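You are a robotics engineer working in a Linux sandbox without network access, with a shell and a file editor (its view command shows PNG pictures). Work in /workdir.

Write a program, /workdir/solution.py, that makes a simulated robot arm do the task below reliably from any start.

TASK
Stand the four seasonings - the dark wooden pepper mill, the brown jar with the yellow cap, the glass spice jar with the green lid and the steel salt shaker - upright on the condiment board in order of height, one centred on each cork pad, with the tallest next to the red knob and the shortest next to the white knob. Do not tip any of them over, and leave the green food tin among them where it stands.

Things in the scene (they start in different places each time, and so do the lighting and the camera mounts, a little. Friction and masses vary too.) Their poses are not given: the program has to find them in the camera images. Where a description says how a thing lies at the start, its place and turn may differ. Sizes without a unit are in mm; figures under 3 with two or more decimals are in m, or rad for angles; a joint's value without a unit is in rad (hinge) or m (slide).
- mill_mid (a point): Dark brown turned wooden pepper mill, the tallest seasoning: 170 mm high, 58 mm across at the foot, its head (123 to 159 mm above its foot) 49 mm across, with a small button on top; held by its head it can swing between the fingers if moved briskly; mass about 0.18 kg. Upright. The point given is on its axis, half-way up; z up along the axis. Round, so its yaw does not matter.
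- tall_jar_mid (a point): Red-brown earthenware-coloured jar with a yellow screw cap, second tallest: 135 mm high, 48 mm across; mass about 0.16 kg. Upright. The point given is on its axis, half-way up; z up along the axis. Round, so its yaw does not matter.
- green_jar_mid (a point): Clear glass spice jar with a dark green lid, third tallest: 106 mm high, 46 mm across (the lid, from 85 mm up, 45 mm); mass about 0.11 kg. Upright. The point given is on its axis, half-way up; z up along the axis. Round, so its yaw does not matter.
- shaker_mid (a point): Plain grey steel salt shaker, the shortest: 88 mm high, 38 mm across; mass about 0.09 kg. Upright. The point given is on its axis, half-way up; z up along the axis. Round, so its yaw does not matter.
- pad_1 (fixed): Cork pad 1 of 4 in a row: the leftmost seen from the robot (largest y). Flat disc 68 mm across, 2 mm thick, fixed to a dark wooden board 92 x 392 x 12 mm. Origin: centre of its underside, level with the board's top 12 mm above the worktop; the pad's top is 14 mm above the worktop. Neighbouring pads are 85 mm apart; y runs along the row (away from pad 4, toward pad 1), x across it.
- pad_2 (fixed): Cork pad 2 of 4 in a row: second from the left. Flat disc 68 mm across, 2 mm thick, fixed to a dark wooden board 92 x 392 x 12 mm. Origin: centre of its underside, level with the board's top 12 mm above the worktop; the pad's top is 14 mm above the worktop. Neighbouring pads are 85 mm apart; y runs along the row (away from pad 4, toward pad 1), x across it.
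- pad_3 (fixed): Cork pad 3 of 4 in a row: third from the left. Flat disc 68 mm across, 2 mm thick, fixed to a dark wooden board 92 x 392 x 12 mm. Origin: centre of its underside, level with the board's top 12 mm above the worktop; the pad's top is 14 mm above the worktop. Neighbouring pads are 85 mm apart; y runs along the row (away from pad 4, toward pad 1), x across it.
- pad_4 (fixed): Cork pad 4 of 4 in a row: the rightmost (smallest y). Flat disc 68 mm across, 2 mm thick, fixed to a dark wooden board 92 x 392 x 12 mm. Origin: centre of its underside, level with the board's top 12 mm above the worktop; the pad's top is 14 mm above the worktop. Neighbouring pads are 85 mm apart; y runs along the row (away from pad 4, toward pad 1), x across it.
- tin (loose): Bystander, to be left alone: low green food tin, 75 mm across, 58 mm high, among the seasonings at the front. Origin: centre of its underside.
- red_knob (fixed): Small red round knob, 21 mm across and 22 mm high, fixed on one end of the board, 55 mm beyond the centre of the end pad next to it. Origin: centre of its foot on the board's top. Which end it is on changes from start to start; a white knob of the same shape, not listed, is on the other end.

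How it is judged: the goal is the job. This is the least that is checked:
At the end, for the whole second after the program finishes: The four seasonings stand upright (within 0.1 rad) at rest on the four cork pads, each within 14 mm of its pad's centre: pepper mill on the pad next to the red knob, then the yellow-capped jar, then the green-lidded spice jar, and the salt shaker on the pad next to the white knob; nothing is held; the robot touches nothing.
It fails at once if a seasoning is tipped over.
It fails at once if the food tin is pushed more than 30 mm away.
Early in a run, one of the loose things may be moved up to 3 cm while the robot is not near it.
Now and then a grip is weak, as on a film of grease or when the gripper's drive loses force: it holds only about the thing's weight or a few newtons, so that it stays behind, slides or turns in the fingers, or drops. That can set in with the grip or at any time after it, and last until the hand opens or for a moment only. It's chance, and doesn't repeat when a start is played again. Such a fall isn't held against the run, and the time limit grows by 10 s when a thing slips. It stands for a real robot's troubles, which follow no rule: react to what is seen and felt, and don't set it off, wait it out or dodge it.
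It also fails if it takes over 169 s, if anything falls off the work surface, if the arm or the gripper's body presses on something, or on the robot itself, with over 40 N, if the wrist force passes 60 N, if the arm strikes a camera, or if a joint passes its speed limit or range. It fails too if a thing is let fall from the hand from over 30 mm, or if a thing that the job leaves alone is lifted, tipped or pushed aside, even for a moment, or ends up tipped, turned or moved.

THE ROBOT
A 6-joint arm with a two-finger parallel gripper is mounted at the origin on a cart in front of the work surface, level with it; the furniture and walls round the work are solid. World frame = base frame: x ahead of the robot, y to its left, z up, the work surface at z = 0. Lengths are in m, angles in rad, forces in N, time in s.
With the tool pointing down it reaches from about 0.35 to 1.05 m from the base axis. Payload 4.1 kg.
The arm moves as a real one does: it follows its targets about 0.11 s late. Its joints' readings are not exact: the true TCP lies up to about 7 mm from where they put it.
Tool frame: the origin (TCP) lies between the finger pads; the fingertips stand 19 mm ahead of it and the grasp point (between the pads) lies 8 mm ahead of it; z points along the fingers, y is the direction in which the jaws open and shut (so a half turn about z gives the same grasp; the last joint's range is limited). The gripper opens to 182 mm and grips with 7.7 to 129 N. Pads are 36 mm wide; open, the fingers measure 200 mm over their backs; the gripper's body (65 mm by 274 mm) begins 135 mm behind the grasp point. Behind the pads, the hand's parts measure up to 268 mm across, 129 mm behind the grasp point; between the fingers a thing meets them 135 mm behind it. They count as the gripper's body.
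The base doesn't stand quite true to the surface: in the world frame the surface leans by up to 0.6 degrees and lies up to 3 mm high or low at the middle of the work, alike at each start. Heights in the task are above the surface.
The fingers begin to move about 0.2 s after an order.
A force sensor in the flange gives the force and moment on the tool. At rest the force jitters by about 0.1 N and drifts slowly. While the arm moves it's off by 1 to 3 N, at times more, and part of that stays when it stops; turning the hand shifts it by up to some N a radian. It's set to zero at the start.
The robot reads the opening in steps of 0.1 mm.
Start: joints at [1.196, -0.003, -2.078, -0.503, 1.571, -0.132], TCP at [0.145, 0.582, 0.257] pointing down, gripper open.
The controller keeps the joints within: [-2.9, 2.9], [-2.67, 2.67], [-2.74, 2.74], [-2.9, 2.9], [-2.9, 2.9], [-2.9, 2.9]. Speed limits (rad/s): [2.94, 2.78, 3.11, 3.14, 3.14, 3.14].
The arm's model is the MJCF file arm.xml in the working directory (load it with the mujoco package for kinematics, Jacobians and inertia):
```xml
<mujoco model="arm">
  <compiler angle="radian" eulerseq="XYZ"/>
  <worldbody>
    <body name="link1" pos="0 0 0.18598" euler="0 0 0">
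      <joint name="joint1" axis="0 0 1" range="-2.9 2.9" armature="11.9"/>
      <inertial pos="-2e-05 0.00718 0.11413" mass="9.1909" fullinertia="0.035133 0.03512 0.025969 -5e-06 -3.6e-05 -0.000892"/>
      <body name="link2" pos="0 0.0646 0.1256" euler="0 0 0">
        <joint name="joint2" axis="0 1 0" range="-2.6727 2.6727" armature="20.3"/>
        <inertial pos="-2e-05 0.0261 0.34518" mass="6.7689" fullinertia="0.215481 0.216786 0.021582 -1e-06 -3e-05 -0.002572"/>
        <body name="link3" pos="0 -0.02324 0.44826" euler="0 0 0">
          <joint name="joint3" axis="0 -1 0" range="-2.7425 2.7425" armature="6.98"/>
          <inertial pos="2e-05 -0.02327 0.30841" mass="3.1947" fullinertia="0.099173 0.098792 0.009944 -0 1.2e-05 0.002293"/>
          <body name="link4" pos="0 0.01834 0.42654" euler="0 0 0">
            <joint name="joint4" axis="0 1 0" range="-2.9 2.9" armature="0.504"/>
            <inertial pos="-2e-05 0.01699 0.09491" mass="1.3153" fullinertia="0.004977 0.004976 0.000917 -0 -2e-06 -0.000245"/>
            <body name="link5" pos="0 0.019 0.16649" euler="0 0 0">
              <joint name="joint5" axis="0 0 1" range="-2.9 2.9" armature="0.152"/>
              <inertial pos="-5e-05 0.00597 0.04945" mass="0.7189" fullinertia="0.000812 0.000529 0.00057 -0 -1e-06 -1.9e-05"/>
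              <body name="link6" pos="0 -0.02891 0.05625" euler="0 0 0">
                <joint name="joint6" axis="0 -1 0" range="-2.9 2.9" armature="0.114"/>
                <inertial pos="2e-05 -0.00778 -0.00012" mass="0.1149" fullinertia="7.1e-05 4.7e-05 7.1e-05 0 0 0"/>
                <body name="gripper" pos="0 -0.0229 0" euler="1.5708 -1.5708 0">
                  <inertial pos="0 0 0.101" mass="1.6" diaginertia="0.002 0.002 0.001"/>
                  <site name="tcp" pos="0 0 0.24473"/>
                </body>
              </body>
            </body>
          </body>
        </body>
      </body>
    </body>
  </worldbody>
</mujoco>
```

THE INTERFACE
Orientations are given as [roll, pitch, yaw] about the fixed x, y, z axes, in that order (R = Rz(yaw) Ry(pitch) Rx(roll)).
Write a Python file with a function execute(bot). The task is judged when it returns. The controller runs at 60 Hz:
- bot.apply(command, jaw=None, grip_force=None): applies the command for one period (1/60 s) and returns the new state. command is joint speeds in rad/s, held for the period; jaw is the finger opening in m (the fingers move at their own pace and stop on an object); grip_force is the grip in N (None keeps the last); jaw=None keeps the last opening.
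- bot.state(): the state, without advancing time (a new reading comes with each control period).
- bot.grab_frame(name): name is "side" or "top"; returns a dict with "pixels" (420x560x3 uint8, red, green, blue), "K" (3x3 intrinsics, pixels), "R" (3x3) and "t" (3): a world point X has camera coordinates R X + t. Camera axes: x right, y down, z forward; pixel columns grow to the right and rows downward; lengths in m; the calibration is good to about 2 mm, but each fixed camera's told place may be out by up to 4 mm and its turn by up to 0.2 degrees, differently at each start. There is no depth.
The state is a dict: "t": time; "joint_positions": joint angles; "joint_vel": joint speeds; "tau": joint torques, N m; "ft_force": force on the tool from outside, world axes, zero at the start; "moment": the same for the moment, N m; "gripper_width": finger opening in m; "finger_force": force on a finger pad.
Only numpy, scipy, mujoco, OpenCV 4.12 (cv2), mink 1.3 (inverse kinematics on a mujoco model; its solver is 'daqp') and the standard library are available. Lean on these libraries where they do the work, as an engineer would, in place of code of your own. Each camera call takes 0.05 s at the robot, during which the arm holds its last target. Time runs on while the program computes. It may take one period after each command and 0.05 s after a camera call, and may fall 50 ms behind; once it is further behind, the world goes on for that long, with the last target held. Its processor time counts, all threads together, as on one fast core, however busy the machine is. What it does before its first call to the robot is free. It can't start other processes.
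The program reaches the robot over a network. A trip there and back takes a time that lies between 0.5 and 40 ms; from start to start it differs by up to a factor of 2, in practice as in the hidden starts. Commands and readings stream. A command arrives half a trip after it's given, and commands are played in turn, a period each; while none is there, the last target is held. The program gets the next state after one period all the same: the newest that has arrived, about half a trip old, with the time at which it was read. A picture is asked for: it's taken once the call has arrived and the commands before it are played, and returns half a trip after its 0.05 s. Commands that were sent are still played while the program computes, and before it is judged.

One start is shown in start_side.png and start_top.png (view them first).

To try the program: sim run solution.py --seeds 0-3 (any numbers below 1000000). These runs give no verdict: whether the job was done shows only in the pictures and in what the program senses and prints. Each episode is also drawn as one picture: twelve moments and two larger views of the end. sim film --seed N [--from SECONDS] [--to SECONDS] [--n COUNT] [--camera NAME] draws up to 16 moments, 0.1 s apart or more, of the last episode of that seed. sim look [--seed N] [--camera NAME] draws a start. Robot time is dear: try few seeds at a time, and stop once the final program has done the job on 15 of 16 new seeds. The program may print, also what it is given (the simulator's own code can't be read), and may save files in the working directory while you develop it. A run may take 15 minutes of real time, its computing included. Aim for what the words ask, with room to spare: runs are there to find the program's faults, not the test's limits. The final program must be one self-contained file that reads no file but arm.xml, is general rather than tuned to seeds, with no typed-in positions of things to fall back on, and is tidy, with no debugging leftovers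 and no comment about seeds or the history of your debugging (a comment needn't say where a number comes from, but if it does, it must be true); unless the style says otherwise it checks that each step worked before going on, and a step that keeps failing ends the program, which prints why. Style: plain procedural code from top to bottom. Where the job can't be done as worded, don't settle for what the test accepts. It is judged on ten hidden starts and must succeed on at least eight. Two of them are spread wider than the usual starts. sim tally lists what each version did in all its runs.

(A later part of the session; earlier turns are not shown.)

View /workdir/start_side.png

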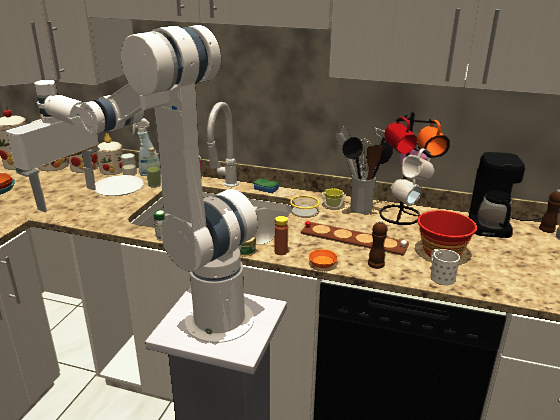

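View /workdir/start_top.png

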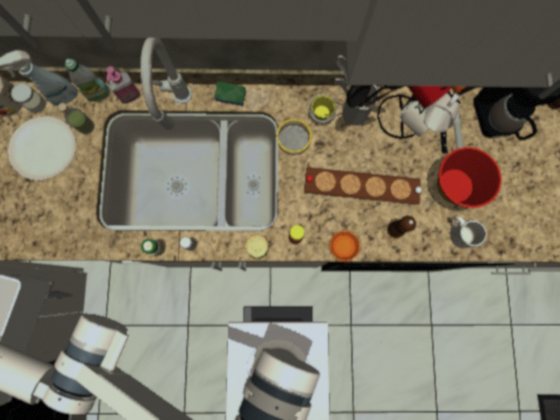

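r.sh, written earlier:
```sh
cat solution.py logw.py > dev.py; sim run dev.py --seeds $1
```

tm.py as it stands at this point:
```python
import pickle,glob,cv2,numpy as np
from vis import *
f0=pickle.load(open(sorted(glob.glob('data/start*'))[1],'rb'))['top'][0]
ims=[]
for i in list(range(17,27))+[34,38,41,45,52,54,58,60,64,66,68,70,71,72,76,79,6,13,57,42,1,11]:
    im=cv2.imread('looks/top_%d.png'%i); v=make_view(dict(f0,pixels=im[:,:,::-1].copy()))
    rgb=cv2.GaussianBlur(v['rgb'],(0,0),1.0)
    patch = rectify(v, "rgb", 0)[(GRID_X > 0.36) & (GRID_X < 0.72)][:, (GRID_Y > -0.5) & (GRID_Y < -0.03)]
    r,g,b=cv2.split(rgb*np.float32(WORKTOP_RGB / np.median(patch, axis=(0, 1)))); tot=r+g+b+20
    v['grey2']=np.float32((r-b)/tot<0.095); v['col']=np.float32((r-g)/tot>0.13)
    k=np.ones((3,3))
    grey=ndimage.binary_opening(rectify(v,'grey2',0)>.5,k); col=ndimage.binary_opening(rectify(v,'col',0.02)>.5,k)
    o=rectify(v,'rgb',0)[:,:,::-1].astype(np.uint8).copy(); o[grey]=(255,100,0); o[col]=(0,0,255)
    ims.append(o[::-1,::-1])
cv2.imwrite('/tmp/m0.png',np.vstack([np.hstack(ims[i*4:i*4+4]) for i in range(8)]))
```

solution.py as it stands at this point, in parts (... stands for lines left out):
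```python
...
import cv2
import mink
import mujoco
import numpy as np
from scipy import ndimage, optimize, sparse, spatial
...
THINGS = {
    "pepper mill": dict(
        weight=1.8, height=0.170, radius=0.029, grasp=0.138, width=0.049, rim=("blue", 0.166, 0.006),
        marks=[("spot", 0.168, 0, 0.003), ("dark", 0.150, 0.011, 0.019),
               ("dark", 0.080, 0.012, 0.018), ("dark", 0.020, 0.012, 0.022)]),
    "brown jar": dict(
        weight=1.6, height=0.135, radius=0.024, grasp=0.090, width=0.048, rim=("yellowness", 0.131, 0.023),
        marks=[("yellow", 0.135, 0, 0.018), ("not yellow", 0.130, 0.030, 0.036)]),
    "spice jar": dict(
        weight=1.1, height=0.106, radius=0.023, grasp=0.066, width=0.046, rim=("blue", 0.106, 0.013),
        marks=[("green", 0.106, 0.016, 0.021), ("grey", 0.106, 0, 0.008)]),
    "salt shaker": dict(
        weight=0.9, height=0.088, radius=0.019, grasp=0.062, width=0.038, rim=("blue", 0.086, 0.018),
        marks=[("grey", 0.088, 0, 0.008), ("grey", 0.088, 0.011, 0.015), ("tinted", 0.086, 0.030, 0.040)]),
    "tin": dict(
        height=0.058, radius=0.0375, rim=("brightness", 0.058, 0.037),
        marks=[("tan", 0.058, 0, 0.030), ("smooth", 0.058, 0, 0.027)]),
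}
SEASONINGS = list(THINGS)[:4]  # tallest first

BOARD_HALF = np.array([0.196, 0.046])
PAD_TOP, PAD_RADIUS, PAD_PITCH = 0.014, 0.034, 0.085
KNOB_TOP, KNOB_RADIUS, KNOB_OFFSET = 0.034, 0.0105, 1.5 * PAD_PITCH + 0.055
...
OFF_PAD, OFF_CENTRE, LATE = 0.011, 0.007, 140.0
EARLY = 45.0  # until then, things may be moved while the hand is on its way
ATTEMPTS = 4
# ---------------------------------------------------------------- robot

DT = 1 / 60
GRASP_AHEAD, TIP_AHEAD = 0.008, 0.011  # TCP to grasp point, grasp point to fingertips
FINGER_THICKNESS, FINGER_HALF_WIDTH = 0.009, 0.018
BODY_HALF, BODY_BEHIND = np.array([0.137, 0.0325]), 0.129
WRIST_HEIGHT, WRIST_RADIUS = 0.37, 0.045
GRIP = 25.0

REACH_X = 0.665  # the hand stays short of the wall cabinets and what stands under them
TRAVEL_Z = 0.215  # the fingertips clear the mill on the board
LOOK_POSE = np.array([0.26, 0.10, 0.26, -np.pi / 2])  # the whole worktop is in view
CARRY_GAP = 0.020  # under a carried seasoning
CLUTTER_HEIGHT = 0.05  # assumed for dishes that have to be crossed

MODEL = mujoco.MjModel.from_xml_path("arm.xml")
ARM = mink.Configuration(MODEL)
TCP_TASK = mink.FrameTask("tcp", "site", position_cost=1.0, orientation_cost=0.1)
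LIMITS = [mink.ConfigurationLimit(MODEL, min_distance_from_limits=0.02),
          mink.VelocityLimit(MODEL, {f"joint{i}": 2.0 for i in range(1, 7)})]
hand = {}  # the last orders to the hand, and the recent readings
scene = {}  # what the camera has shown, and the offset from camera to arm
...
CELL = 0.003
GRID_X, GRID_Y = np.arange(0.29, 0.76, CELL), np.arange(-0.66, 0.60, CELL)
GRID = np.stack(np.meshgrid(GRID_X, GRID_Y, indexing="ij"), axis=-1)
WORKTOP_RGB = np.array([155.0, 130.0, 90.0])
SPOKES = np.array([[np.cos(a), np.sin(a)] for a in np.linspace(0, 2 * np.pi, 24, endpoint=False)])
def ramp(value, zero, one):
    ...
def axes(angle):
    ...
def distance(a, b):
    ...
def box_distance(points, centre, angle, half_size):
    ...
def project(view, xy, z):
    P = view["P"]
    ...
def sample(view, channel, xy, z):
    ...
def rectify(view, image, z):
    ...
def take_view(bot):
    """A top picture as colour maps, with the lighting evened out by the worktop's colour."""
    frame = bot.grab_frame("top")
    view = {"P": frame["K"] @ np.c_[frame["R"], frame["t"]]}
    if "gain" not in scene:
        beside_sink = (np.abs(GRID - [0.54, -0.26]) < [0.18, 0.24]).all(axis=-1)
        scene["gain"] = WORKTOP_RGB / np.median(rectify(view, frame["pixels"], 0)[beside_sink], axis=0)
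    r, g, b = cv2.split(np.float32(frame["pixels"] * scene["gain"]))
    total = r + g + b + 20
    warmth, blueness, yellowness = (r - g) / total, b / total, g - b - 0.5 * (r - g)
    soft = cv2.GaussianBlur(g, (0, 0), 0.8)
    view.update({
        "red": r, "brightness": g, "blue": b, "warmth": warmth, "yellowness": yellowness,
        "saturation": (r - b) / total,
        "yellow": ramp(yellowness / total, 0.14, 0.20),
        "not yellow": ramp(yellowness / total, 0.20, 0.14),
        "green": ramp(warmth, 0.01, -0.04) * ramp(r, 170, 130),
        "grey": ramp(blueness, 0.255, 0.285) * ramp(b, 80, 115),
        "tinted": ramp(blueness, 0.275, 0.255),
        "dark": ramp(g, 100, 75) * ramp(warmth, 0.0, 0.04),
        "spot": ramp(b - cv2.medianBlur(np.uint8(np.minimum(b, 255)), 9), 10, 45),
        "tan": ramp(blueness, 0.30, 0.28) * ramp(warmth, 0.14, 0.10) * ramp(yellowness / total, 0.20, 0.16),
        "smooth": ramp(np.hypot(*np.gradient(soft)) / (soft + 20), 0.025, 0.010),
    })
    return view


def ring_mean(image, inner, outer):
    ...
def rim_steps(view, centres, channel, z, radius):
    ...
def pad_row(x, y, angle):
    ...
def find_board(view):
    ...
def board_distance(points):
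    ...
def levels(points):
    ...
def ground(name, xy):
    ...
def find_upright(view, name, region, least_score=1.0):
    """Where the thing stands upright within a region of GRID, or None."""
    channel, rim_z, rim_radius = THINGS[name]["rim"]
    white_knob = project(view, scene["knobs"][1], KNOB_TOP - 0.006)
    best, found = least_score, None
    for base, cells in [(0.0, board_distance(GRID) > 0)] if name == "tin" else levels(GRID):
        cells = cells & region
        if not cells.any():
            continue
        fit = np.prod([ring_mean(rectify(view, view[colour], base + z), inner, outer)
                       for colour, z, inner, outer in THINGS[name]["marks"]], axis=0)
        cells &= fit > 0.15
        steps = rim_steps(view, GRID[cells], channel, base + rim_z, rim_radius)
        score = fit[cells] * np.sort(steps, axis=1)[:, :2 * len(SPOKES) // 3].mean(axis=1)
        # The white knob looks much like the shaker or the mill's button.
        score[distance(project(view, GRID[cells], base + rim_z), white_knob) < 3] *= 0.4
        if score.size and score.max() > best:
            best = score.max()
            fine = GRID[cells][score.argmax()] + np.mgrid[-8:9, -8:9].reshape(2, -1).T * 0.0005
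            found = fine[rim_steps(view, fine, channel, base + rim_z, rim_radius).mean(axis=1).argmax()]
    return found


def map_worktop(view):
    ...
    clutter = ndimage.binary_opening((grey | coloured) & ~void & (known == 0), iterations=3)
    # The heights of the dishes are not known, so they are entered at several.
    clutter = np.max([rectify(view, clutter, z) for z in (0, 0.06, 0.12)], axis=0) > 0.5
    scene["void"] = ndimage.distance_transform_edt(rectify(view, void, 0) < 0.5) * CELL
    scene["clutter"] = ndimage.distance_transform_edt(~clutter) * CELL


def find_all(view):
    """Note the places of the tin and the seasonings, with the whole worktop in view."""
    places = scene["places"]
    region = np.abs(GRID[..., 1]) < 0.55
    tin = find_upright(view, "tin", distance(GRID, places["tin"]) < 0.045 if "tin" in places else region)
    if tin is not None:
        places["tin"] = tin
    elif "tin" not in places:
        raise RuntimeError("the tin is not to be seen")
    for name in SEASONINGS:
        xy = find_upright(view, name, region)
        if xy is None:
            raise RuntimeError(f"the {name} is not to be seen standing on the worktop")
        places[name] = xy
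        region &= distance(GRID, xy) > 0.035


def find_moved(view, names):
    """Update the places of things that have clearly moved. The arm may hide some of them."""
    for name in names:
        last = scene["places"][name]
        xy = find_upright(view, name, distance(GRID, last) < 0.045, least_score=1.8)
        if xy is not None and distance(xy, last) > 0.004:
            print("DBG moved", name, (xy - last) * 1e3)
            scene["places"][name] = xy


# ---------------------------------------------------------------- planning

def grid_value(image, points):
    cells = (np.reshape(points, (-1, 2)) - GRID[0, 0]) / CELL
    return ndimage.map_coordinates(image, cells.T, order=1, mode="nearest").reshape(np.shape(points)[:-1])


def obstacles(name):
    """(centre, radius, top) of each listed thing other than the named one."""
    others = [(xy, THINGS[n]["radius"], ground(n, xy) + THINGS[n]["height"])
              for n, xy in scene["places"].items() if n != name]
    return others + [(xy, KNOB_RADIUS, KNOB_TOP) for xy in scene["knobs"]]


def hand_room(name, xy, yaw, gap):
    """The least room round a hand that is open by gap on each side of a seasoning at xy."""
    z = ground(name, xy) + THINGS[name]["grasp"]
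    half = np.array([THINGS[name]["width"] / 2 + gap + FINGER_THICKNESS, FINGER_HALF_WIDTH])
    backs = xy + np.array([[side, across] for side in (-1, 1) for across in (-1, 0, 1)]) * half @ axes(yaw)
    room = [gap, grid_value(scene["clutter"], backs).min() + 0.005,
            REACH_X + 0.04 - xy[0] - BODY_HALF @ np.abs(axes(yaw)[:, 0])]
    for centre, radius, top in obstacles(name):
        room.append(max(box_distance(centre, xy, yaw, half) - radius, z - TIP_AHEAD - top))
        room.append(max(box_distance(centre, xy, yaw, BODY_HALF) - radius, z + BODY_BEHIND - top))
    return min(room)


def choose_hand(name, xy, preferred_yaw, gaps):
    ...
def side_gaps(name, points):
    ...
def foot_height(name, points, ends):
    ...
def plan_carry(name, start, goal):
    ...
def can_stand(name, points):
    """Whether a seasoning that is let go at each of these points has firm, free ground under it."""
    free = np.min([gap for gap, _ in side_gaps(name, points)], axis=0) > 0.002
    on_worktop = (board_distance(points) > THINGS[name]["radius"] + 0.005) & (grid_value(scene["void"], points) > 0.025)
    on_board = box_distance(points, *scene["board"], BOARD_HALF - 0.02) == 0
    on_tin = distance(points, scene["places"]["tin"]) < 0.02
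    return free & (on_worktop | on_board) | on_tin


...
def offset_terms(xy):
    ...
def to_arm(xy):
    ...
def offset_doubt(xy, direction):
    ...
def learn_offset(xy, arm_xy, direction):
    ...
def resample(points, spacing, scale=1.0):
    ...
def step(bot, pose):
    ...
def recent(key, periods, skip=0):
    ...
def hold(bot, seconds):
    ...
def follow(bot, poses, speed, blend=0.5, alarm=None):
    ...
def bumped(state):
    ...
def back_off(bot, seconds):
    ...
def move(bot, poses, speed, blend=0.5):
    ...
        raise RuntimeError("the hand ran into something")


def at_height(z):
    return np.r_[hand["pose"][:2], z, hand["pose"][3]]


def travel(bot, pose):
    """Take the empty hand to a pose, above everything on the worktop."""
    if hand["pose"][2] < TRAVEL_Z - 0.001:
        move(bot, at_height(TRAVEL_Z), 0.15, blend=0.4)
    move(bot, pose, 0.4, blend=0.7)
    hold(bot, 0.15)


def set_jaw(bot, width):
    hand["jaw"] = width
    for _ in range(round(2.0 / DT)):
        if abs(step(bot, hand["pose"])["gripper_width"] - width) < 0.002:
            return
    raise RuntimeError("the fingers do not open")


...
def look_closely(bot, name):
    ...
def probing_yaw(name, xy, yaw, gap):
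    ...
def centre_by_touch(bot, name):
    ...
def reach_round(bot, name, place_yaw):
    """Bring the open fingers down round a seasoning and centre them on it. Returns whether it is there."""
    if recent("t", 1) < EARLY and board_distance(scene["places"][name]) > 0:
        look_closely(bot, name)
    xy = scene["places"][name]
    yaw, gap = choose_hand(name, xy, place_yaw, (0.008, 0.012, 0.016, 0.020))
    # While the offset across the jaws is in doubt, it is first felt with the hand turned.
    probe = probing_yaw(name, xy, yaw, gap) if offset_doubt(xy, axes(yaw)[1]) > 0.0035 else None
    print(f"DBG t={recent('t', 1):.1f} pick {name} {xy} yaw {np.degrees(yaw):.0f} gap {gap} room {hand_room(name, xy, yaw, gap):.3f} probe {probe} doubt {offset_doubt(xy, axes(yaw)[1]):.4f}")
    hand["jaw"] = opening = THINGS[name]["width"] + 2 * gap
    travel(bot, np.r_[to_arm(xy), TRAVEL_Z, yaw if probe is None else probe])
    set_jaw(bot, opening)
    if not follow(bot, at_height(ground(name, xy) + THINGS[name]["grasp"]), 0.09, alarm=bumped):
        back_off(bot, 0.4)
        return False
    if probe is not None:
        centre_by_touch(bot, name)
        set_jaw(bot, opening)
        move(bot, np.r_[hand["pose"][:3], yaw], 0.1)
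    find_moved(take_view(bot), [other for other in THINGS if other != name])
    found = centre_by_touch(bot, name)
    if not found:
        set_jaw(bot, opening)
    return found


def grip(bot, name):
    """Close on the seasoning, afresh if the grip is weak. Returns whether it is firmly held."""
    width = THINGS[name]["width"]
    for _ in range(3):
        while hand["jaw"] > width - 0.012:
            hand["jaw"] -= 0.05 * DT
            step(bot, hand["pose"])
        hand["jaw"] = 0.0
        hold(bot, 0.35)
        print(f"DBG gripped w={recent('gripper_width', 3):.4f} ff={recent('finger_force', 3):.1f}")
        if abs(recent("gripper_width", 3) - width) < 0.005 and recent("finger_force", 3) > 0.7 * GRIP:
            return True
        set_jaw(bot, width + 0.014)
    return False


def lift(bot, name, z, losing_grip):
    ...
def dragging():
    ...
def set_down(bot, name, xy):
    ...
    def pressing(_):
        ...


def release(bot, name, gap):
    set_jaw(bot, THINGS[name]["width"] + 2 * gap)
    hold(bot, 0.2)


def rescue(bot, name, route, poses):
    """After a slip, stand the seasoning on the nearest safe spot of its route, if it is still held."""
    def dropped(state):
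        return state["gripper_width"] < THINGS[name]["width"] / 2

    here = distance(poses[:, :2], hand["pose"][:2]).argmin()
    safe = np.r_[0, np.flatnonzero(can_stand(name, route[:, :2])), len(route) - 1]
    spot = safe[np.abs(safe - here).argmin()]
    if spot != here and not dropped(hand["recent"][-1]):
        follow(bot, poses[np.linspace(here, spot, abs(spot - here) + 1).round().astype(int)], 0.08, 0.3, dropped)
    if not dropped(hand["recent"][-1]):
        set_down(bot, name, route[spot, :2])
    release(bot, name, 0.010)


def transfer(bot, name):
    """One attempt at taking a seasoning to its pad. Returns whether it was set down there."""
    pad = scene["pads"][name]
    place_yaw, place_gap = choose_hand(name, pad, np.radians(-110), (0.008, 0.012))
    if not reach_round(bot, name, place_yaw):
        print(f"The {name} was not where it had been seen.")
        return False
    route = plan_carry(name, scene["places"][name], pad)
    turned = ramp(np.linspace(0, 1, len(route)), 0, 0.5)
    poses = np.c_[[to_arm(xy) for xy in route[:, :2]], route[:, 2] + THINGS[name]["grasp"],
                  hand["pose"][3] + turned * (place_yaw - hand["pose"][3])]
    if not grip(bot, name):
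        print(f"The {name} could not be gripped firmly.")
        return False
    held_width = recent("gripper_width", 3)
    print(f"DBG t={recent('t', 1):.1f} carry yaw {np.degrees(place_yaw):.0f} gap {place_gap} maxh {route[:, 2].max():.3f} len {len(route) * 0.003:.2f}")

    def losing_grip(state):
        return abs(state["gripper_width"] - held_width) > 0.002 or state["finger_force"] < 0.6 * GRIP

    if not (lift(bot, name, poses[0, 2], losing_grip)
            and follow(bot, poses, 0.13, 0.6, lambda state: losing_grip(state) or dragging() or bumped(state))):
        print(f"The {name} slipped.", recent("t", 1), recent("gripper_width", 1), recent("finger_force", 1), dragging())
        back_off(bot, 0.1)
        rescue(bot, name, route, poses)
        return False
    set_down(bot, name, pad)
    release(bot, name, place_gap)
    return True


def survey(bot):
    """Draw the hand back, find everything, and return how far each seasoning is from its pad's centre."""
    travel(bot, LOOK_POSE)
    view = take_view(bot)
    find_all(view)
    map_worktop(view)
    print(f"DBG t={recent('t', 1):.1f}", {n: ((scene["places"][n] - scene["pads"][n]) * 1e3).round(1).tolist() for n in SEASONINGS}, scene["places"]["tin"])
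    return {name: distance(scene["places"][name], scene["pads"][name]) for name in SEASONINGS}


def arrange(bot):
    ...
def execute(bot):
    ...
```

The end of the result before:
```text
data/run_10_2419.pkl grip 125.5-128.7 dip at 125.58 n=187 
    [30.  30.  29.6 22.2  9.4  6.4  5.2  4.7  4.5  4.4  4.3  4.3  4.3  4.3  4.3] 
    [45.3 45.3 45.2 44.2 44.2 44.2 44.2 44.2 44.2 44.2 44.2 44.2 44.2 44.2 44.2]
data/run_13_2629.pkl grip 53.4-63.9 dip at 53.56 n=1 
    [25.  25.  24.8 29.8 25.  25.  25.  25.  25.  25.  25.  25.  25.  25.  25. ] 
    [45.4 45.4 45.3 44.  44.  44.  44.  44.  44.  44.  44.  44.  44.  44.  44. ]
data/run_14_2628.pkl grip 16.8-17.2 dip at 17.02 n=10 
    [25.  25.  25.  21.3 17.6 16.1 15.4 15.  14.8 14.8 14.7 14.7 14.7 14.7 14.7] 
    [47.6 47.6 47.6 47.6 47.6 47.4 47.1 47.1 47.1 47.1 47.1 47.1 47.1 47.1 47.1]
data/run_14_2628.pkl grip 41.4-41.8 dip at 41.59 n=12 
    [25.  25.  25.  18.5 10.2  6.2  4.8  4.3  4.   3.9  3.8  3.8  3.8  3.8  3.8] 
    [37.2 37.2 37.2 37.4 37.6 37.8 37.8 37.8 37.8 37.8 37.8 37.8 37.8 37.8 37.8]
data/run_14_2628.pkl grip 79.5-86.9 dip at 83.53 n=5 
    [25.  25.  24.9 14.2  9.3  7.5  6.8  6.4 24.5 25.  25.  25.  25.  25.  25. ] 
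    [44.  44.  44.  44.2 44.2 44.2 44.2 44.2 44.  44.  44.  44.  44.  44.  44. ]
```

```bash
cd /workdir; python - <<'E'
s=open('solution.py').read()
def rep(a,b):
    global s
    assert a in s, a
    s=s.replace(a,b)
def between(a,b,new):
    global s
    i=s.index(a); j=s.index(b,i) if b else len(s); s=s[:i]+new+s[j:]
rep('''TRAVEL_Z = 0.215  # the fingertips clear the mill on the board
LOOK_POSE = np.array([0.26, 0.10, 0.26, -np.pi / 2])  # the whole worktop is in view
CARRY_GAP = 0.020  # under a carried seasoning
''','''LOOK_POSES = [[0.26, y, 0.26, -np.pi / 2] for y in (0.10, 0.35, -0.20)]  # the whole worktop is in view
CARRY_GAP = 0.020  # under a carried seasoning, and under the fingertips of the empty hand
''')
rep('white_knob) < 3] *= 0.4','white_knob) < 3] *= 0.25')
between('def find_all(view):','# ---------------------------------------------------------------- planning','''def find_moved(view, names):
    """Update the places of things that have clearly moved. The arm may hide some of them."""
    places = scene["places"]
    for name in names:
        if name == "tin" and any(ground(other, places[other]) > PAD_TOP for other in SEASONINGS):
            continue
        xy = find_upright(view, name, distance(GRID, places[name]) < 0.045, least_score=1.8)
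        if xy is not None and distance(xy, places[name]) > 0.004:
            print("DBG moved", name, (xy - places[name]) * 1e3)
            places[name] = xy


def find_all(view):
    """Note the places of the tin and the seasonings. Returns the name of one that is missing, or None."""
    places = scene["places"]
    names = ["tin"] + SEASONINGS
    if len(places) == len(THINGS):
        find_moved(view, ["tin"])
        names = SEASONINGS
    region = np.abs(GRID[..., 1]) < 0.55
    for name in names:
        xy = find_upright(view, name, region)
        if xy is None:
            return name
        places[name] = xy
        if name != "tin":
            region &= distance(GRID, xy) > 0.035
    return None


''')
rep('''    room = [gap, grid_value(scene["clutter"], backs).min() + 0.005,
            REACH_X + 0.04 - xy[0] - BODY_HALF @ np.abs(axes(yaw)[:, 0])]
''','''    room = [gap, grid_value(scene["clutter"], backs).min() + 0.005]
''')
rep('''    return min(room)
''','''    overreach = max(xy[0] + BODY_HALF @ np.abs(axes(yaw)[:, 0]) - REACH_X, 0)
    return min(room) - overreach / 2
''')
rep('"""The least room round a hand that is open by gap on each side of a seasoning at xy."""','"""The least room round a hand open by gap on each side of a seasoning at xy, less for passing REACH_X."""')
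rep('''    on_tin = distance(points, scene["places"]["tin"]) < 0.02
    return free & (on_worktop | on_board) | on_tin
''','''    return free & (on_worktop | on_board)
''')
between('def travel','def set_jaw','''def travel_height():
    tops = [ground(name, xy) + THINGS[name]["height"] for name, xy in scene["places"].items()]
    return max(tops + [PAD_TOP + THINGS[SEASONINGS[0]]["height"]]) + CARRY_GAP + TIP_AHEAD


def travel(bot, pose):
    """Take the empty hand to a pose, above everything on the worktop."""
    if hand["pose"][2] < travel_height() - 0.001:
        move(bot, at_height(travel_height()), 0.15, blend=0.4)
    move(bot, pose, 0.4, blend=0.7)
    hold(bot, 0.15)


''')
s=s.replace('TRAVEL_Z','travel_height()')
between('def rescue','def transfer','''def rescue(bot, name, route, poses):
    """After a slip, stand the seasoning on the nearest safe spot of its route, if it is still held."""
    def dropped(state):
        return state["gripper_width"] < THINGS[name]["width"] / 2

    safe = can_stand(name, route[:, :2])
    safe[[0, -1]] = True
    forces = [state["finger_force"] for state in hand["recent"][-30:]]
    if min(forces) < WEAK_GRIP < forces[-1]:
        # The grip is firm again, but the seasoning may hang lower than it did.
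        poses = poses + [0, 0, CARRY_GAP / 2, 0]
    else:
        # It may have slid down on to the tin, and would topple if it were dragged off.
        safe |= distance(route[:, :2], scene["places"]["tin"]) < 0.02
    here = distance(poses[:, :2], hand["pose"][:2]).argmin()
    spot = min(np.flatnonzero(safe), key=lambda index: abs(index - here))
    if spot != here and not dropped(hand["recent"][-1]):
        follow(bot, poses[np.linspace(here, spot, abs(spot - here) + 1).round().astype(int)], 0.08, 0.3, dropped)
    scene["places"][name] = route[spot, :2]
    if not dropped(hand["recent"][-1]):
        set_down(bot, name, route[spot, :2])
    release(bot, name, 0.010)


''')
rep('GRIP = 25.0','GRIP, WEAK_GRIP = 25.0, 17.0');rep('> 0.7 * GRIP','> WEAK_GRIP');rep('< 0.6 * GRIP','< WEAK_GRIP')
rep('''    set_down(bot, name, pad)
''','''    set_down(bot, name, pad)
    scene["places"][name] = pad
''')
rep('''    travel(bot, LOOK_POSE)
    view = take_view(bot)
    find_all(view)
    map_worktop(view)
''','''    for pose in LOOK_POSES:
        travel(bot, pose)
        view = take_view(bot)
        missing = find_all(view)
        if missing is None:
            break
    else:
        raise RuntimeError(f"the {missing} is not to be seen standing on the worktop")
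    map_worktop(view)
''')
open('solution.py','w').write(s)
E
cat > mg.py <<'E'
# score margins: best, and best elsewhere
import pickle,glob,cv2,numpy as np,sys
src=open('solution.py').read().replace('    return found\n\n\ndef map_worktop','    scene["best"]=best\n    return found\n\n\ndef map_worktop').replace('print("DBG moved"','("DBG moved"')
S=type(sys)('S'); exec(src,S.__dict__)
f0=pickle.load(open(sorted(glob.glob('data/start*'))[1],'rb'))['top'][0]
class B:
    def grab_frame(s,n): return s.f
b=B(); R={n:[] for n in S.THINGS}; P=[]
def ev(v,tag):
    assert S.find_all(v) is None
    reg=np.abs(S.GRID[...,1])<.55
    for n in S.THINGS:
        S.find_upright(v,n,S.distance(S.GRID,S.scene['places'][n])<.01,0); a=S.scene['best']
        r=reg.copy()
        for m in ([n] if n=='tin' else S.SEASONINGS[:S.SEASONINGS.index(n)+1]): r&=S.distance(S.GRID,S.scene['places'][m])>.035
        x=S.find_upright(v,n,r,0); R[n].append((round(a,2),round(S.scene['best'],2),tag,None if x is None else x.round(2).tolist()))
for i in range(80):
    b.f=dict(f0,pixels=cv2.imread('looks/top_%d.png'%i)[:,:,::-1].copy()); S.scene.clear(); S.scene['places']={}
    v=S.take_view(b); S.find_board(v); ev(v,i); m=S.scene['pads']['pepper mill']; P.append((i,*m,max(p[0] for p in S.scene['pads'].values()),min(np.hypot(*S.scene['places'][n]) for n in S.SEASONINGS)))
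for fn in sys.argv[1:]:
    L,F=pickle.load(open(fn,'rb')); T=np.array([s['t'] for s in L]); S.scene.clear(); S.scene['places']={}
    b.f=F[0][2]; S.find_board(S.take_view(b))
    for t,n,f in F[1:]:
        if abs(L[min(np.searchsorted(T,t),len(L)-1)]['pose'][0]-.26)<1e-3: b.f=f; ev(S.take_view(b),fn[5:]+' %.0f'%t)
for n in R: print(n,'\n low',sorted(R[n],key=lambda r:r[0])[:4],'\n ratio',sorted(R[n],key=lambda r:-r[1]/r[0])[:4],'\n max2',max(R[n],key=lambda r:r[1]))
P=np.array(P); np.set_printoptions(precision=3,suppress=True); Q=P[P[:,2]<-.2]; print(Q[np.argsort(-Q[:,1])[:4]],P[np.argsort(-P[:,3])[:5]],P[np.argsort(P[:,4])[:4]],sep='\n')
E
python mg.py data/run_[7-9]_* data/run_1[0-4]_* | sed 's/np.float[0-9]*//g'
```

```text
pepper mill 
 low [((4.85), (0.22), 71, [0.49, -0.44]), ((5.31), 0, 17, None), ((5.8), (0.42), 79, [0.64, -0.54]), ((5.81), (0.55), 34, [0.58, -0.05])] 
 ratio [((6.68), (1.89), 'run_13_2629.pkl 26', [0.68, -0.55]), ((6.7), (1.88), 'run_13_2629.pkl 3', [0.68, -0.55]), ((6.77), (1.89), 'run_13_2629.pkl 47', [0.68, -0.55]), ((6.75), (1.88), 'run_13_2629.pkl 68', [0.68, -0.55])] 
 max2 ((7.95), (2.09), 23, [0.66, -0.53])
brown jar 
 low [((5.3), (0.41), 72, [0.39, 0.38]), ((5.65), (0.53), 19, [0.39, 0.21]), ((5.81), (0.44), 15, [0.39, 0.34]), ((5.93), (0.62), 6, [0.51, -0.22])] 
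 ratio [((7.76), (3.64), 57, [0.76, -0.18]), ((6.27), (1.31), 42, [0.76, -0.15]), ((6.79), (1.07), 'run_13_2629.pkl 93', [0.49, -0.34]), ((6.56), (1.03), 77, [0.4, 0.29])] 
 max2 ((7.76), (3.64), 57, [0.76, -0.18])
spice jar 
 low [((2.14), 0, 'run_13_2629.pkl 3', None), ((2.14), 0, 'run_13_2629.pkl 26', None), ((2.16), 0, 'run_13_2629.pkl 47', None), ((2.19), 0, 45, None)] 
 ratio [((3.1), (0.63), 30, [0.29, -0.44]), ((7.18), (1.24), 8, [0.76, 0.19]), ((6.82), (0.95), 48, [0.29, -0.44]), ((3.71), (0.51), 20, [0.38, 0.25])] 
 max2 ((7.18), (1.24), 8, [0.76, 0.19])
salt shaker 
 low [((4.62), (1.21), 27, [0.46, -0.54]), ((4.66), (2.11), 70, [0.44, -0.53]), ((4.67), (1.16), 69, [0.29, -0.48]), ((4.71), (0.98), 14, [0.43, 0.18])] 
 ratio [((4.66), (2.11), 70, [0.44, -0.53]), ((4.62), (1.21), 27, [0.46, -0.54]), ((4.67), (1.16), 69, [0.29, -0.48]), ((5.34), (1.26), 50, [0.44, 0.17])] 
 max2 ((4.66), (2.11), 70, [0.44, -0.53])
tin 
 low [((0.14), (0.77), 'run_14_2628.pkl 90', [0.38, -0.32]), ((1.49), (0.82), 'run_7_2415.pkl 49', [0.76, -0.32]), ((1.49), (0.83), 'run_7_2415.pkl 96', [0.76, -0.32]), ((1.53), (0.85), 'run_7_2415.pkl 3', [0.76, -0.32])] 
 ratio [((0.14), (0.77), 'run_14_2628.pkl 90', [0.38, -0.32]), ((1.49), (0.83), 'run_7_2415.pkl 96', [0.76, -0.32]), ((1.53), (0.85), 'run_7_2415.pkl 3', [0.76, -0.32]), ((1.49), (0.82), 'run_7_2415.pkl 49', [0.76, -0.32])] 
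 max2 ((2.66), (1.34), 53, [0.32, 0.54])
[[52.     0.591 -0.327  0.617  0.444]
 [24.     0.585 -0.366  0.613  0.443]
 [34.     0.583 -0.364  0.614  0.461]
 [46.     0.581 -0.372  0.591  0.428]]
[[39.     0.559 -0.422  0.635  0.434]
 [ 3.     0.633 -0.082  0.633  0.446]
 [47.     0.632 -0.189  0.632  0.435]
 [ 6.     0.61  -0.071  0.622  0.422]
 [27.     0.617 -0.113  0.617  0.476]]
[[78.     0.522 -0.307  0.524  0.397]
 [ 4.     0.564 -0.342  0.578  0.399]
 [75.     0.475 -0.379  0.492  0.401]
 [41.     0.536 -0.326  0.575  0.411]]
```

```bash
cd /workdir; python - <<'E'
s=open('solution.py').read()
s=s.replace('("grey", 0.106, 0, 0.008)','("pale", 0.106, 0, 0.008)')
s=s.replace('''        "tinted":''','''        "pale": ramp(b, 80, 115),
        "tinted":''')
s=s.replace('rim=("brightness", 0.058, 0.037)','rim=("lime", 0.058, 0.037)').replace('"brightness": g,','"brightness": g, "lime": 2 * g - r,')
s=s.replace("region = np.abs(GRID[..., 1]) < 0.55","region = (np.abs(GRID - [0.52, 0]) < [0.20, 0.55]).all(axis=-1)")
open('solution.py','w').write(s)
E
sed -i 's/reg=np.abs(S.GRID\[...,1\])<.55/reg=(np.abs(S.GRID-[.52,0])<[.2,.55]).all(-1)/' mg.py
python mg.py data/run_[7-9]_* data/run_1[0-4]_* | sed 's/np.float[0-9]*//g' | grep -A3 -E "^spice|^tin"
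```

```text
Traceback (most recent call last):
  File "/workdir/mg.py", line 19, in <module>
    v=S.take_view(b); S.find_board(v); ev(v,i); m=S.scene['pads']['pepper mill']; P.append((i,*m,max(p[0] for p in S.scene['pads'].values()),min(np.hypot(*S.scene['places'][n]) for n in S.SEASONINGS)))
                                       ~~^^^^^
  File "/workdir/mg.py", line 10, in ev
    assert S.find_all(v) is None
           ^^^^^^^^^^^^^^^^^^^^^
AssertionError
```

```bash
cd /workdir; cat > tt.py <<'E'
import pickle,glob,cv2,numpy as np,sys
f0=pickle.load(open(sorted(glob.glob('data/start*'))[1],'rb'))['top'][0]
base=open('solution.py').read().replace('    return found\n\n\ndef map_worktop','    scene["best"]=best\n    return found\n\n\ndef map_worktop')
class B:
    def grab_frame(s,n): return s.f
b=B()
for ch,sm in [('g','0.025, 0.010'),('1.3*g-.3*r','0.025, 0.010'),('g-.5*b','0.025, 0.010'),('1.5*g-b','0.025, 0.010'),('2*g-.5*r-b','0.025, 0.010'),('2*g-.5*r-b','0.018, 0.008'),('1.5*g-b','0.018, 0.008')]:
    S=type(sys)('S'); exec(base.replace('"lime": 2 * g - r','"lime": '+ch).replace('0.025, 0.010',sm),S.__dict__); R=[]
    for i in range(80):
        b.f=dict(f0,pixels=cv2.imread('looks/top_%d.png'%i)[:,:,::-1].copy()); S.scene.clear(); S.scene['places']={}
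        v=S.take_view(b); S.find_board(v); reg=(np.abs(S.GRID-[.52,0])<[.2,.55]).all(-1)
        x=S.find_upright(v,'tin',S.distance(S.GRID,[.385,.065])<.05,0); a=S.scene['best']
        S.find_upright(v,'tin',reg&(S.distance(S.GRID,x)>.035),0); R.append((a,S.scene['best']))
    R=np.array(R); print(ch,sm,np.sort(R[:,0])[:4].round(2),np.sort(R[:,1]/R[:,0])[-4:].round(2),R[:,1].max().round(2))
E
python tt.py
```

```text
g 0.025, 0.010 [1.54 1.57 1.74 1.8 ] [0.4  0.41 0.44 0.44] 1.08
1.3*g-.3*r 0.025, 0.010 [1.34 1.47 1.66 1.68] [0.42 0.44 0.49 0.5 ] 1.06
g-.5*b 0.025, 0.010 [1.52 1.59 1.64 1.67] [0.31 0.31 0.33 0.35] 0.78
1.5*g-b 0.025, 0.010 [1.98 2.05 2.13 2.22] [0.28 0.28 0.31 0.35] 0.92
2*g-.5*r-b 0.025, 0.010 [1.85 1.91 1.98 2.17] [0.28 0.29 0.29 0.32] 0.84
2*g-.5*r-b 0.018, 0.008 [1.4  1.54 1.68 1.93] [0.22 0.22 0.24 0.34] 0.59
1.5*g-b 0.018, 0.008 [1.5  1.65 1.87 1.98] [0.23 0.25 0.25 0.26] 0.64
```

```bash
cd /workdir; sed -i 's/"lime": 2 \* g - r/"straw": 1.5 * g - b/; s/rim=("lime"/rim=("straw"/' solution.py
python mg.py data/run_[7-9]_* data/run_1[0-4]_* | sed 's/np.float[0-9]*//g' | grep -A3 -E "^spice|^tin"; sh r.sh 52,39,78,45 2>&1 | grep -vE "DBG gripped.*ff=2[45]|learn"
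```

```text
spice jar 
 low [((4.93), (0.16), 70, [0.45, 0.43]), ((5.51), 0, 71, None), ((5.86), (0.18), 25, [0.45, 0.43]), ((6.06), 0, 40, None)] 
 ratio [((7.11), (0.91), 20, [0.38, 0.25]), ((7.18), (0.76), 8, [0.53, 0.09]), ((7.13), (0.75), 43, [0.44, 0.18]), ((7.61), (0.6), 76, [0.42, -0.32])] 
 max2 ((7.11), (0.91), 20, [0.38, 0.25])
--
tin 
 low [((0.27), (0.63), 'run_14_2628.pkl 90', [0.38, -0.32]), ((1.84), (0.51), 'run_13_2629.pkl 93', [0.37, -0.42]), ((1.86), (0.5), 'run_13_2629.pkl 68', [0.37, -0.42]), ((1.87), (0.49), 'run_7_2415.pkl 49', [0.49, -0.06])] 
 ratio [((0.27), (0.63), 'run_14_2628.pkl 90', [0.38, -0.32]), ((2.13), (0.75), 64, [0.38, 0.22]), ((2.74), (0.86), 7, [0.49, -0.0]), ((1.91), (0.55), 'run_7_2415.pkl 27', [0.37, -0.32])] 
 max2 ((3.44), (0.92), 68, [0.45, -0.35])
seed 52: ran (98.29 s, 1.62 s of it while the program computed)
  peaks (forces smoothed over 0.04 s; joint_speed as a share of its limit): {'wrist_N': 14.65, 'joint_speed': 0.55}
  printed:
    DBG t=2.6 {'pepper mill': [-198.6, 709.0], 'brown jar': [-194.6, -168.2], 'spice jar': [-171.5, 91.2], 'salt shaker': [-241.0, 312.6]} [0.385 0.065]
    DBG moved pepper mill [-1.5 24.5]
    DBG t=5.4 pick spice jar [ 0.4475 -0.0805] yaw -90 gap 0.02 room 0.020 probe -2.9670597283903604 doubt 0.0065
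    DBG t=15.9 carry yaw -90 gap 0.012 maxh 0.034 len 0.20
    DBG weight 1.10 of 1.1
    DBG down z=1.0 dF=0.2
    DBG t=26.2 {'pepper mill': [-200.1, 733.5], 'brown jar': [-194.6, -168.2], 'spice jar': [1.0, -1.3], 'salt shaker': [-241.0, 312.6]} [0.385 0.065]
    DBG t=29.6 pick brown jar [ 0.4165 -0.4245] yaw -90 gap 0.02 room 0.020 probe -2.9670597283903604 doubt 0.0042
    DBG t=40.1 carry yaw -90 gap 0.012 maxh 0.034 len 0.27
    DBG weight 1.21 of 1.6
    DBG down z=4.9 dF=0.0
    DBG t=50.8 {'pepper mill': [-200.1, 734.0], 'brown jar': [-2.1, 1.3], 'spice jar': [1.0, -1.3], 'salt shaker': [-241.0, 312.1]} [0.385 0.065]
    DBG t=50.8 pick salt shaker [0.386 0.225] yaw -90 gap 0.02 room 0.020 probe None doubt 0.0030
    DBG t=57.4 carry yaw -90 gap 0.012 maxh 0.078 len 0.48
    DBG weight 0.20 of 0.9
    DBG down z=-1.2 dF=1.6
    DBG t=70.2 {'pepper mill': [-200.1, 734.0], 'brown jar': [-2.1, 1.3], 'spice jar': [1.0, -1.3], 'salt shaker': [0.5, -0.4]} [0.385 0.065]
    DBG t=70.2 pick pepper mill [0.403 0.393] yaw -100 gap 0.02 room 0.020 probe -3.141592653589793 doubt 0.0038
    DBG t=80.9 carry yaw -100 gap 0.012 maxh 0.078 len 0.84
    DBG weight 1.84 of 1.8
    DBG down z=-2.1 dF=6.6
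    DBG t=96.7 {'pepper mill': [-2.1, -0.0], 'brown jar': [-2.1, 1.3], 'spice jar': [1.0, -1.3], 'salt shaker': [0.5, -0.4]} [0.385 0.065]
    Done. Off centre: pepper mill 2 mm, brown jar 2 mm, spice jar 2 mm, salt shaker 1 mm
    log data/run_17_2869.pkl
seed 39: ran (110.01 s, 1.97 s of it while the program computed)
  peaks (forces smoothed over 0.04 s; joint_speed as a share of its limit): {'wrist_N': 13.88, 'joint_speed': 0.51}
  printed:
    DBG t=2.6 {'pepper mill': [-91.5, 309.2], 'brown jar': [-101.0, 8.2], 'spice jar': [-197.5, 601.1], 'salt shaker': [-247.5, 376.0]} [0.3995 0.062 ]
    DBG moved brown jar [19.5 -1.5]
    DBG t=5.9 pick brown jar [ 0.4975 -0.326 ] yaw -110 gap 0.02 room 0.020 probe -3.316125578789226 doubt 0.0061
    DBG t=16.1 carry yaw -110 gap 0.012 maxh 0.034 len 0.09
    DBG weight 1.44 of 1.6
    DBG down z=4.0 dF=-0.3
    DBG t=25.8 {'pepper mill': [-91.5, 309.2], 'brown jar': [-3.0, 1.2], 'spice jar': [-197.5, 601.6], 'salt shaker': [-247.5, 376.0]} [0.3995 0.062 ]
    DBG t=28.5 pick pepper mill [ 0.462  -0.1045] yaw -110 gap 0.02 room 0.020 probe None doubt 0.0031
    DBG t=35.1 carry yaw -110 gap 0.012 maxh 0.034 len 0.40
    DBG weight 2.14 of 1.8
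    DBG down z=3.7 dF=6.8
    DBG t=46.8 {'pepper mill': [-6.0, 5.7], 'brown jar': [-3.0, 1.2], 'spice jar': [-197.5, 601.1], 'salt shaker': [-247.5, 376.0]} [0.3995 0.062 ]
    DBG t=46.8 pick salt shaker [0.3825 0.2055] yaw -90 gap 0.02 room 0.020 probe -2.9670597283903604 doubt 0.0064
    DBG t=57.8 carry yaw -90 gap 0.012 maxh 0.078 len 0.50
    DBG weight 1.24 of 0.9
    DBG down z=-4.9 dF=2.6
    DBG t=70.5 {'pepper mill': [-5.5, 5.7], 'brown jar': [-3.0, 1.2], 'spice jar': [-197.5, 601.6], 'salt shaker': [2.0, -2.5]} [0.3995 0.062 ]
    DBG t=70.5 pick spice jar [0.407 0.35 ] yaw -100 gap 0.02 room 0.020 probe None doubt 0.0020
    DBG t=77.5 carry yaw -100 gap 0.012 maxh 0.078 len 0.71
    DBG weight 0.94 of 1.1
    DBG down z=-2.4 dF=0.2
    DBG t=92.4 {'pepper mill': [-6.0, 5.7], 'brown jar': [-3.0, 1.2], 'spice jar': [-1.0, -1.4], 'salt shaker': [2.0, -2.5]} [0.3995 0.062 ]
    DBG t=92.4 pick pepper mill [ 0.5475 -0.408 ] yaw -60 gap 0.02 room 0.020 probe None doubt 0.0012
    DBG t=99.1 carry yaw -110 gap 0.012 maxh 0.034 len 0.01
    DBG weight 1.33 of 1.8
    DBG down z=4.0 dF=7.1
    DBG t=108.3 {'pepper mill': [1.5, -1.3], 'brown jar': [-3.0, 1.2], 'spice jar': [-1.0, -1.4], 'salt shaker': [2.0, -2.0]} [0.3995 0.062 ]
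    Done. Off centre: pepper mill 2 mm, brown jar 3 mm, spice jar 2 mm, salt shaker 3 mm
    log data/run_18_2871.pkl
seed 78: ran (95.93 s, 1.68 s of it while the program computed)
  peaks (forces smoothed over 0.04 s; joint_speed as a share of its limit): {'wrist_N': 21.83, 'joint_speed': 0.54}
  printed:
    DBG t=2.6 {'pepper mill': [-160.1, 518.2], 'brown jar': [-78.7, -210.3], 'spice jar': [-147.3, 11.7], 'salt shaker': [-142.4, 448.7]} [0.396  0.0645]
    DBG moved pepper mill [13.5 20.5]
    DBG t=6.1 pick brown jar [ 0.476 -0.438] yaw -110 gap 0.02 room 0.020 probe -3.316125578789226 doubt 0.0068
    DBG t=16.3 carry yaw -110 gap 0.012 maxh 0.054 len 0.24
    DBG weight 1.89 of 1.6
    DBG down z=5.9 dF=0.1
    DBG t=26.6 {'pepper mill': [-146.6, 538.7], 'brown jar': [1.8, 1.2], 'spice jar': [-147.3, 11.7], 'salt shaker': [-142.4, 448.7]} [0.396  0.0645]
    DBG t=29.4 pick spice jar [ 0.406 -0.131] yaw -110 gap 0.02 room 0.020 probe -3.316125578789226 doubt 0.0036
    DBG t=39.8 carry yaw -110 gap 0.012 maxh 0.034 len 0.16
    DBG weight 0.96 of 1.1
    DBG down z=1.2 dF=1.3
    DBG t=49.4 {'pepper mill': [-146.6, 538.7], 'brown jar': [1.8, 1.2], 'spice jar': [2.7, -1.8], 'salt shaker': [-142.4, 448.7]} [0.396  0.0645]
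    DBG t=49.4 pick pepper mill [0.4095 0.226 ] yaw -110 gap 0.02 room 0.020 probe None doubt 0.0033
    DBG t=55.3 carry yaw -110 gap 0.012 maxh 0.078 len 0.64
    DBG weight 2.57 of 1.8
    DBG down z=-0.9 dF=6.4
    DBG t=69.6 {'pepper mill': [-2.1, -1.3], 'brown jar': [1.8, 1.2], 'spice jar': [2.7, -1.8], 'salt shaker': [-142.4, 448.7]} [0.396  0.0645]
    DBG t=69.6 pick salt shaker [0.4095 0.391 ] yaw -110 gap 0.02 room 0.020 probe -3.316125578789226 doubt 0.0043
    DBG t=81.2 carry yaw -110 gap 0.012 maxh 0.078 len 0.56
    DBG weight 0.85 of 0.9
    DBG down z=-2.0 dF=2.7
    DBG t=94.3 {'pepper mill': [-2.1, -1.3], 'brown jar': [1.8, 1.2], 'spice jar': [2.7, -1.8], 'salt shaker': [1.1, -1.3]} [0.396  0.0645]
    Done. Off centre: pepper mill 2 mm, brown jar 2 mm, spice jar 3 mm, salt shaker 2 mm
    log data/run_16_2874.pkl
seed 45: ran (95.42 s, 1.71 s of it while the program computed)
  peaks (forces smoothed over 0.04 s; joint_speed as a share of its limit): {'wrist_N': 18.53, 'joint_speed': 0.54}
  printed:
    DBG t=2.6 {'pepper mill': [-161.5, 471.3], 'brown jar': [-155.0, 469.4], 'spice jar': [-136.9, -159.5], 'salt shaker': [-92.9, 264.1]} [0.3855 0.0645]
    DBG moved salt shaker [ -5. -28.]
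    DBG t=5.4 pick salt shaker [ 0.437 -0.1  ] yaw -110 gap 0.02 room 0.020 probe -3.316125578789226 doubt 0.0063
    DBG t=15.4 carry yaw -110 gap 0.012 maxh 0.034 len 0.27
    DBG weight 0.61 of 0.9
    DBG down z=0.1 dF=1.0
    DBG t=26.4 {'pepper mill': [-161.0, 471.3], 'brown jar': [-155.0, 468.9], 'spice jar': [-136.9, -159.5], 'salt shaker': [-0.4, -2.9]} [0.3855 0.0645]
    DBG t=29.8 pick spice jar [ 0.4065 -0.411 ] yaw -110 gap 0.02 room 0.020 probe -3.316125578789226 doubt 0.0039
    DBG t=40.6 carry yaw -110 gap 0.012 maxh 0.070 len 0.25
    DBG weight 0.69 of 1.1
    DBG down z=3.5 dF=2.8
    DBG t=51.1 {'pepper mill': [-161.0, 471.3], 'brown jar': [-155.0, 468.9], 'spice jar': [-1.4, -0.0], 'salt shaker': [-0.4, -2.9]} [0.3855 0.0645]
    DBG t=51.1 pick brown jar [0.397 0.302] yaw -150 gap 0.02 room 0.020 probe -3.4033920413889427 doubt 0.0038
    DBG t=61.9 carry yaw -110 gap 0.012 maxh 0.078 len 0.53
    DBG weight 1.82 of 1.6
    DBG down z=-3.5 dF=2.7
    DBG t=74.5 {'pepper mill': [-161.0, 471.3], 'brown jar': [-1.5, -2.1], 'spice jar': [-1.4, -0.0], 'salt shaker': [-0.4, -2.9]} [0.3855 0.0645]
    DBG t=74.5 pick pepper mill [0.3995 0.389 ] yaw -110 gap 0.02 room 0.020 probe None doubt 0.0016
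    DBG t=80.7 carry yaw -110 gap 0.012 maxh 0.078 len 0.57
    DBG weight 1.79 of 1.8
    DBG down z=-0.5 dF=1.3
    DBG t=93.7 {'pepper mill': [0.0, -1.7], 'brown jar': [-1.5, -2.1], 'spice jar': [-1.4, -0.0], 'salt shaker': [-0.4, -2.9]} [0.3855 0.0645]
    Done. Off centre: pepper mill 2 mm, brown jar 3 mm, spice jar 1 mm, salt shaker 3 mm
    log data/run_15_2875.pkl
seed 39 drawn, picture: /workdir/pics/film_19_39.png
seed 45 drawn, picture: /workdir/pics/film_19_45.png
seed 52 drawn, picture: /workdir/pics/film_19_52.png
seed 78 drawn, picture: /workdir/pics/film_19_78.png
4 run
```

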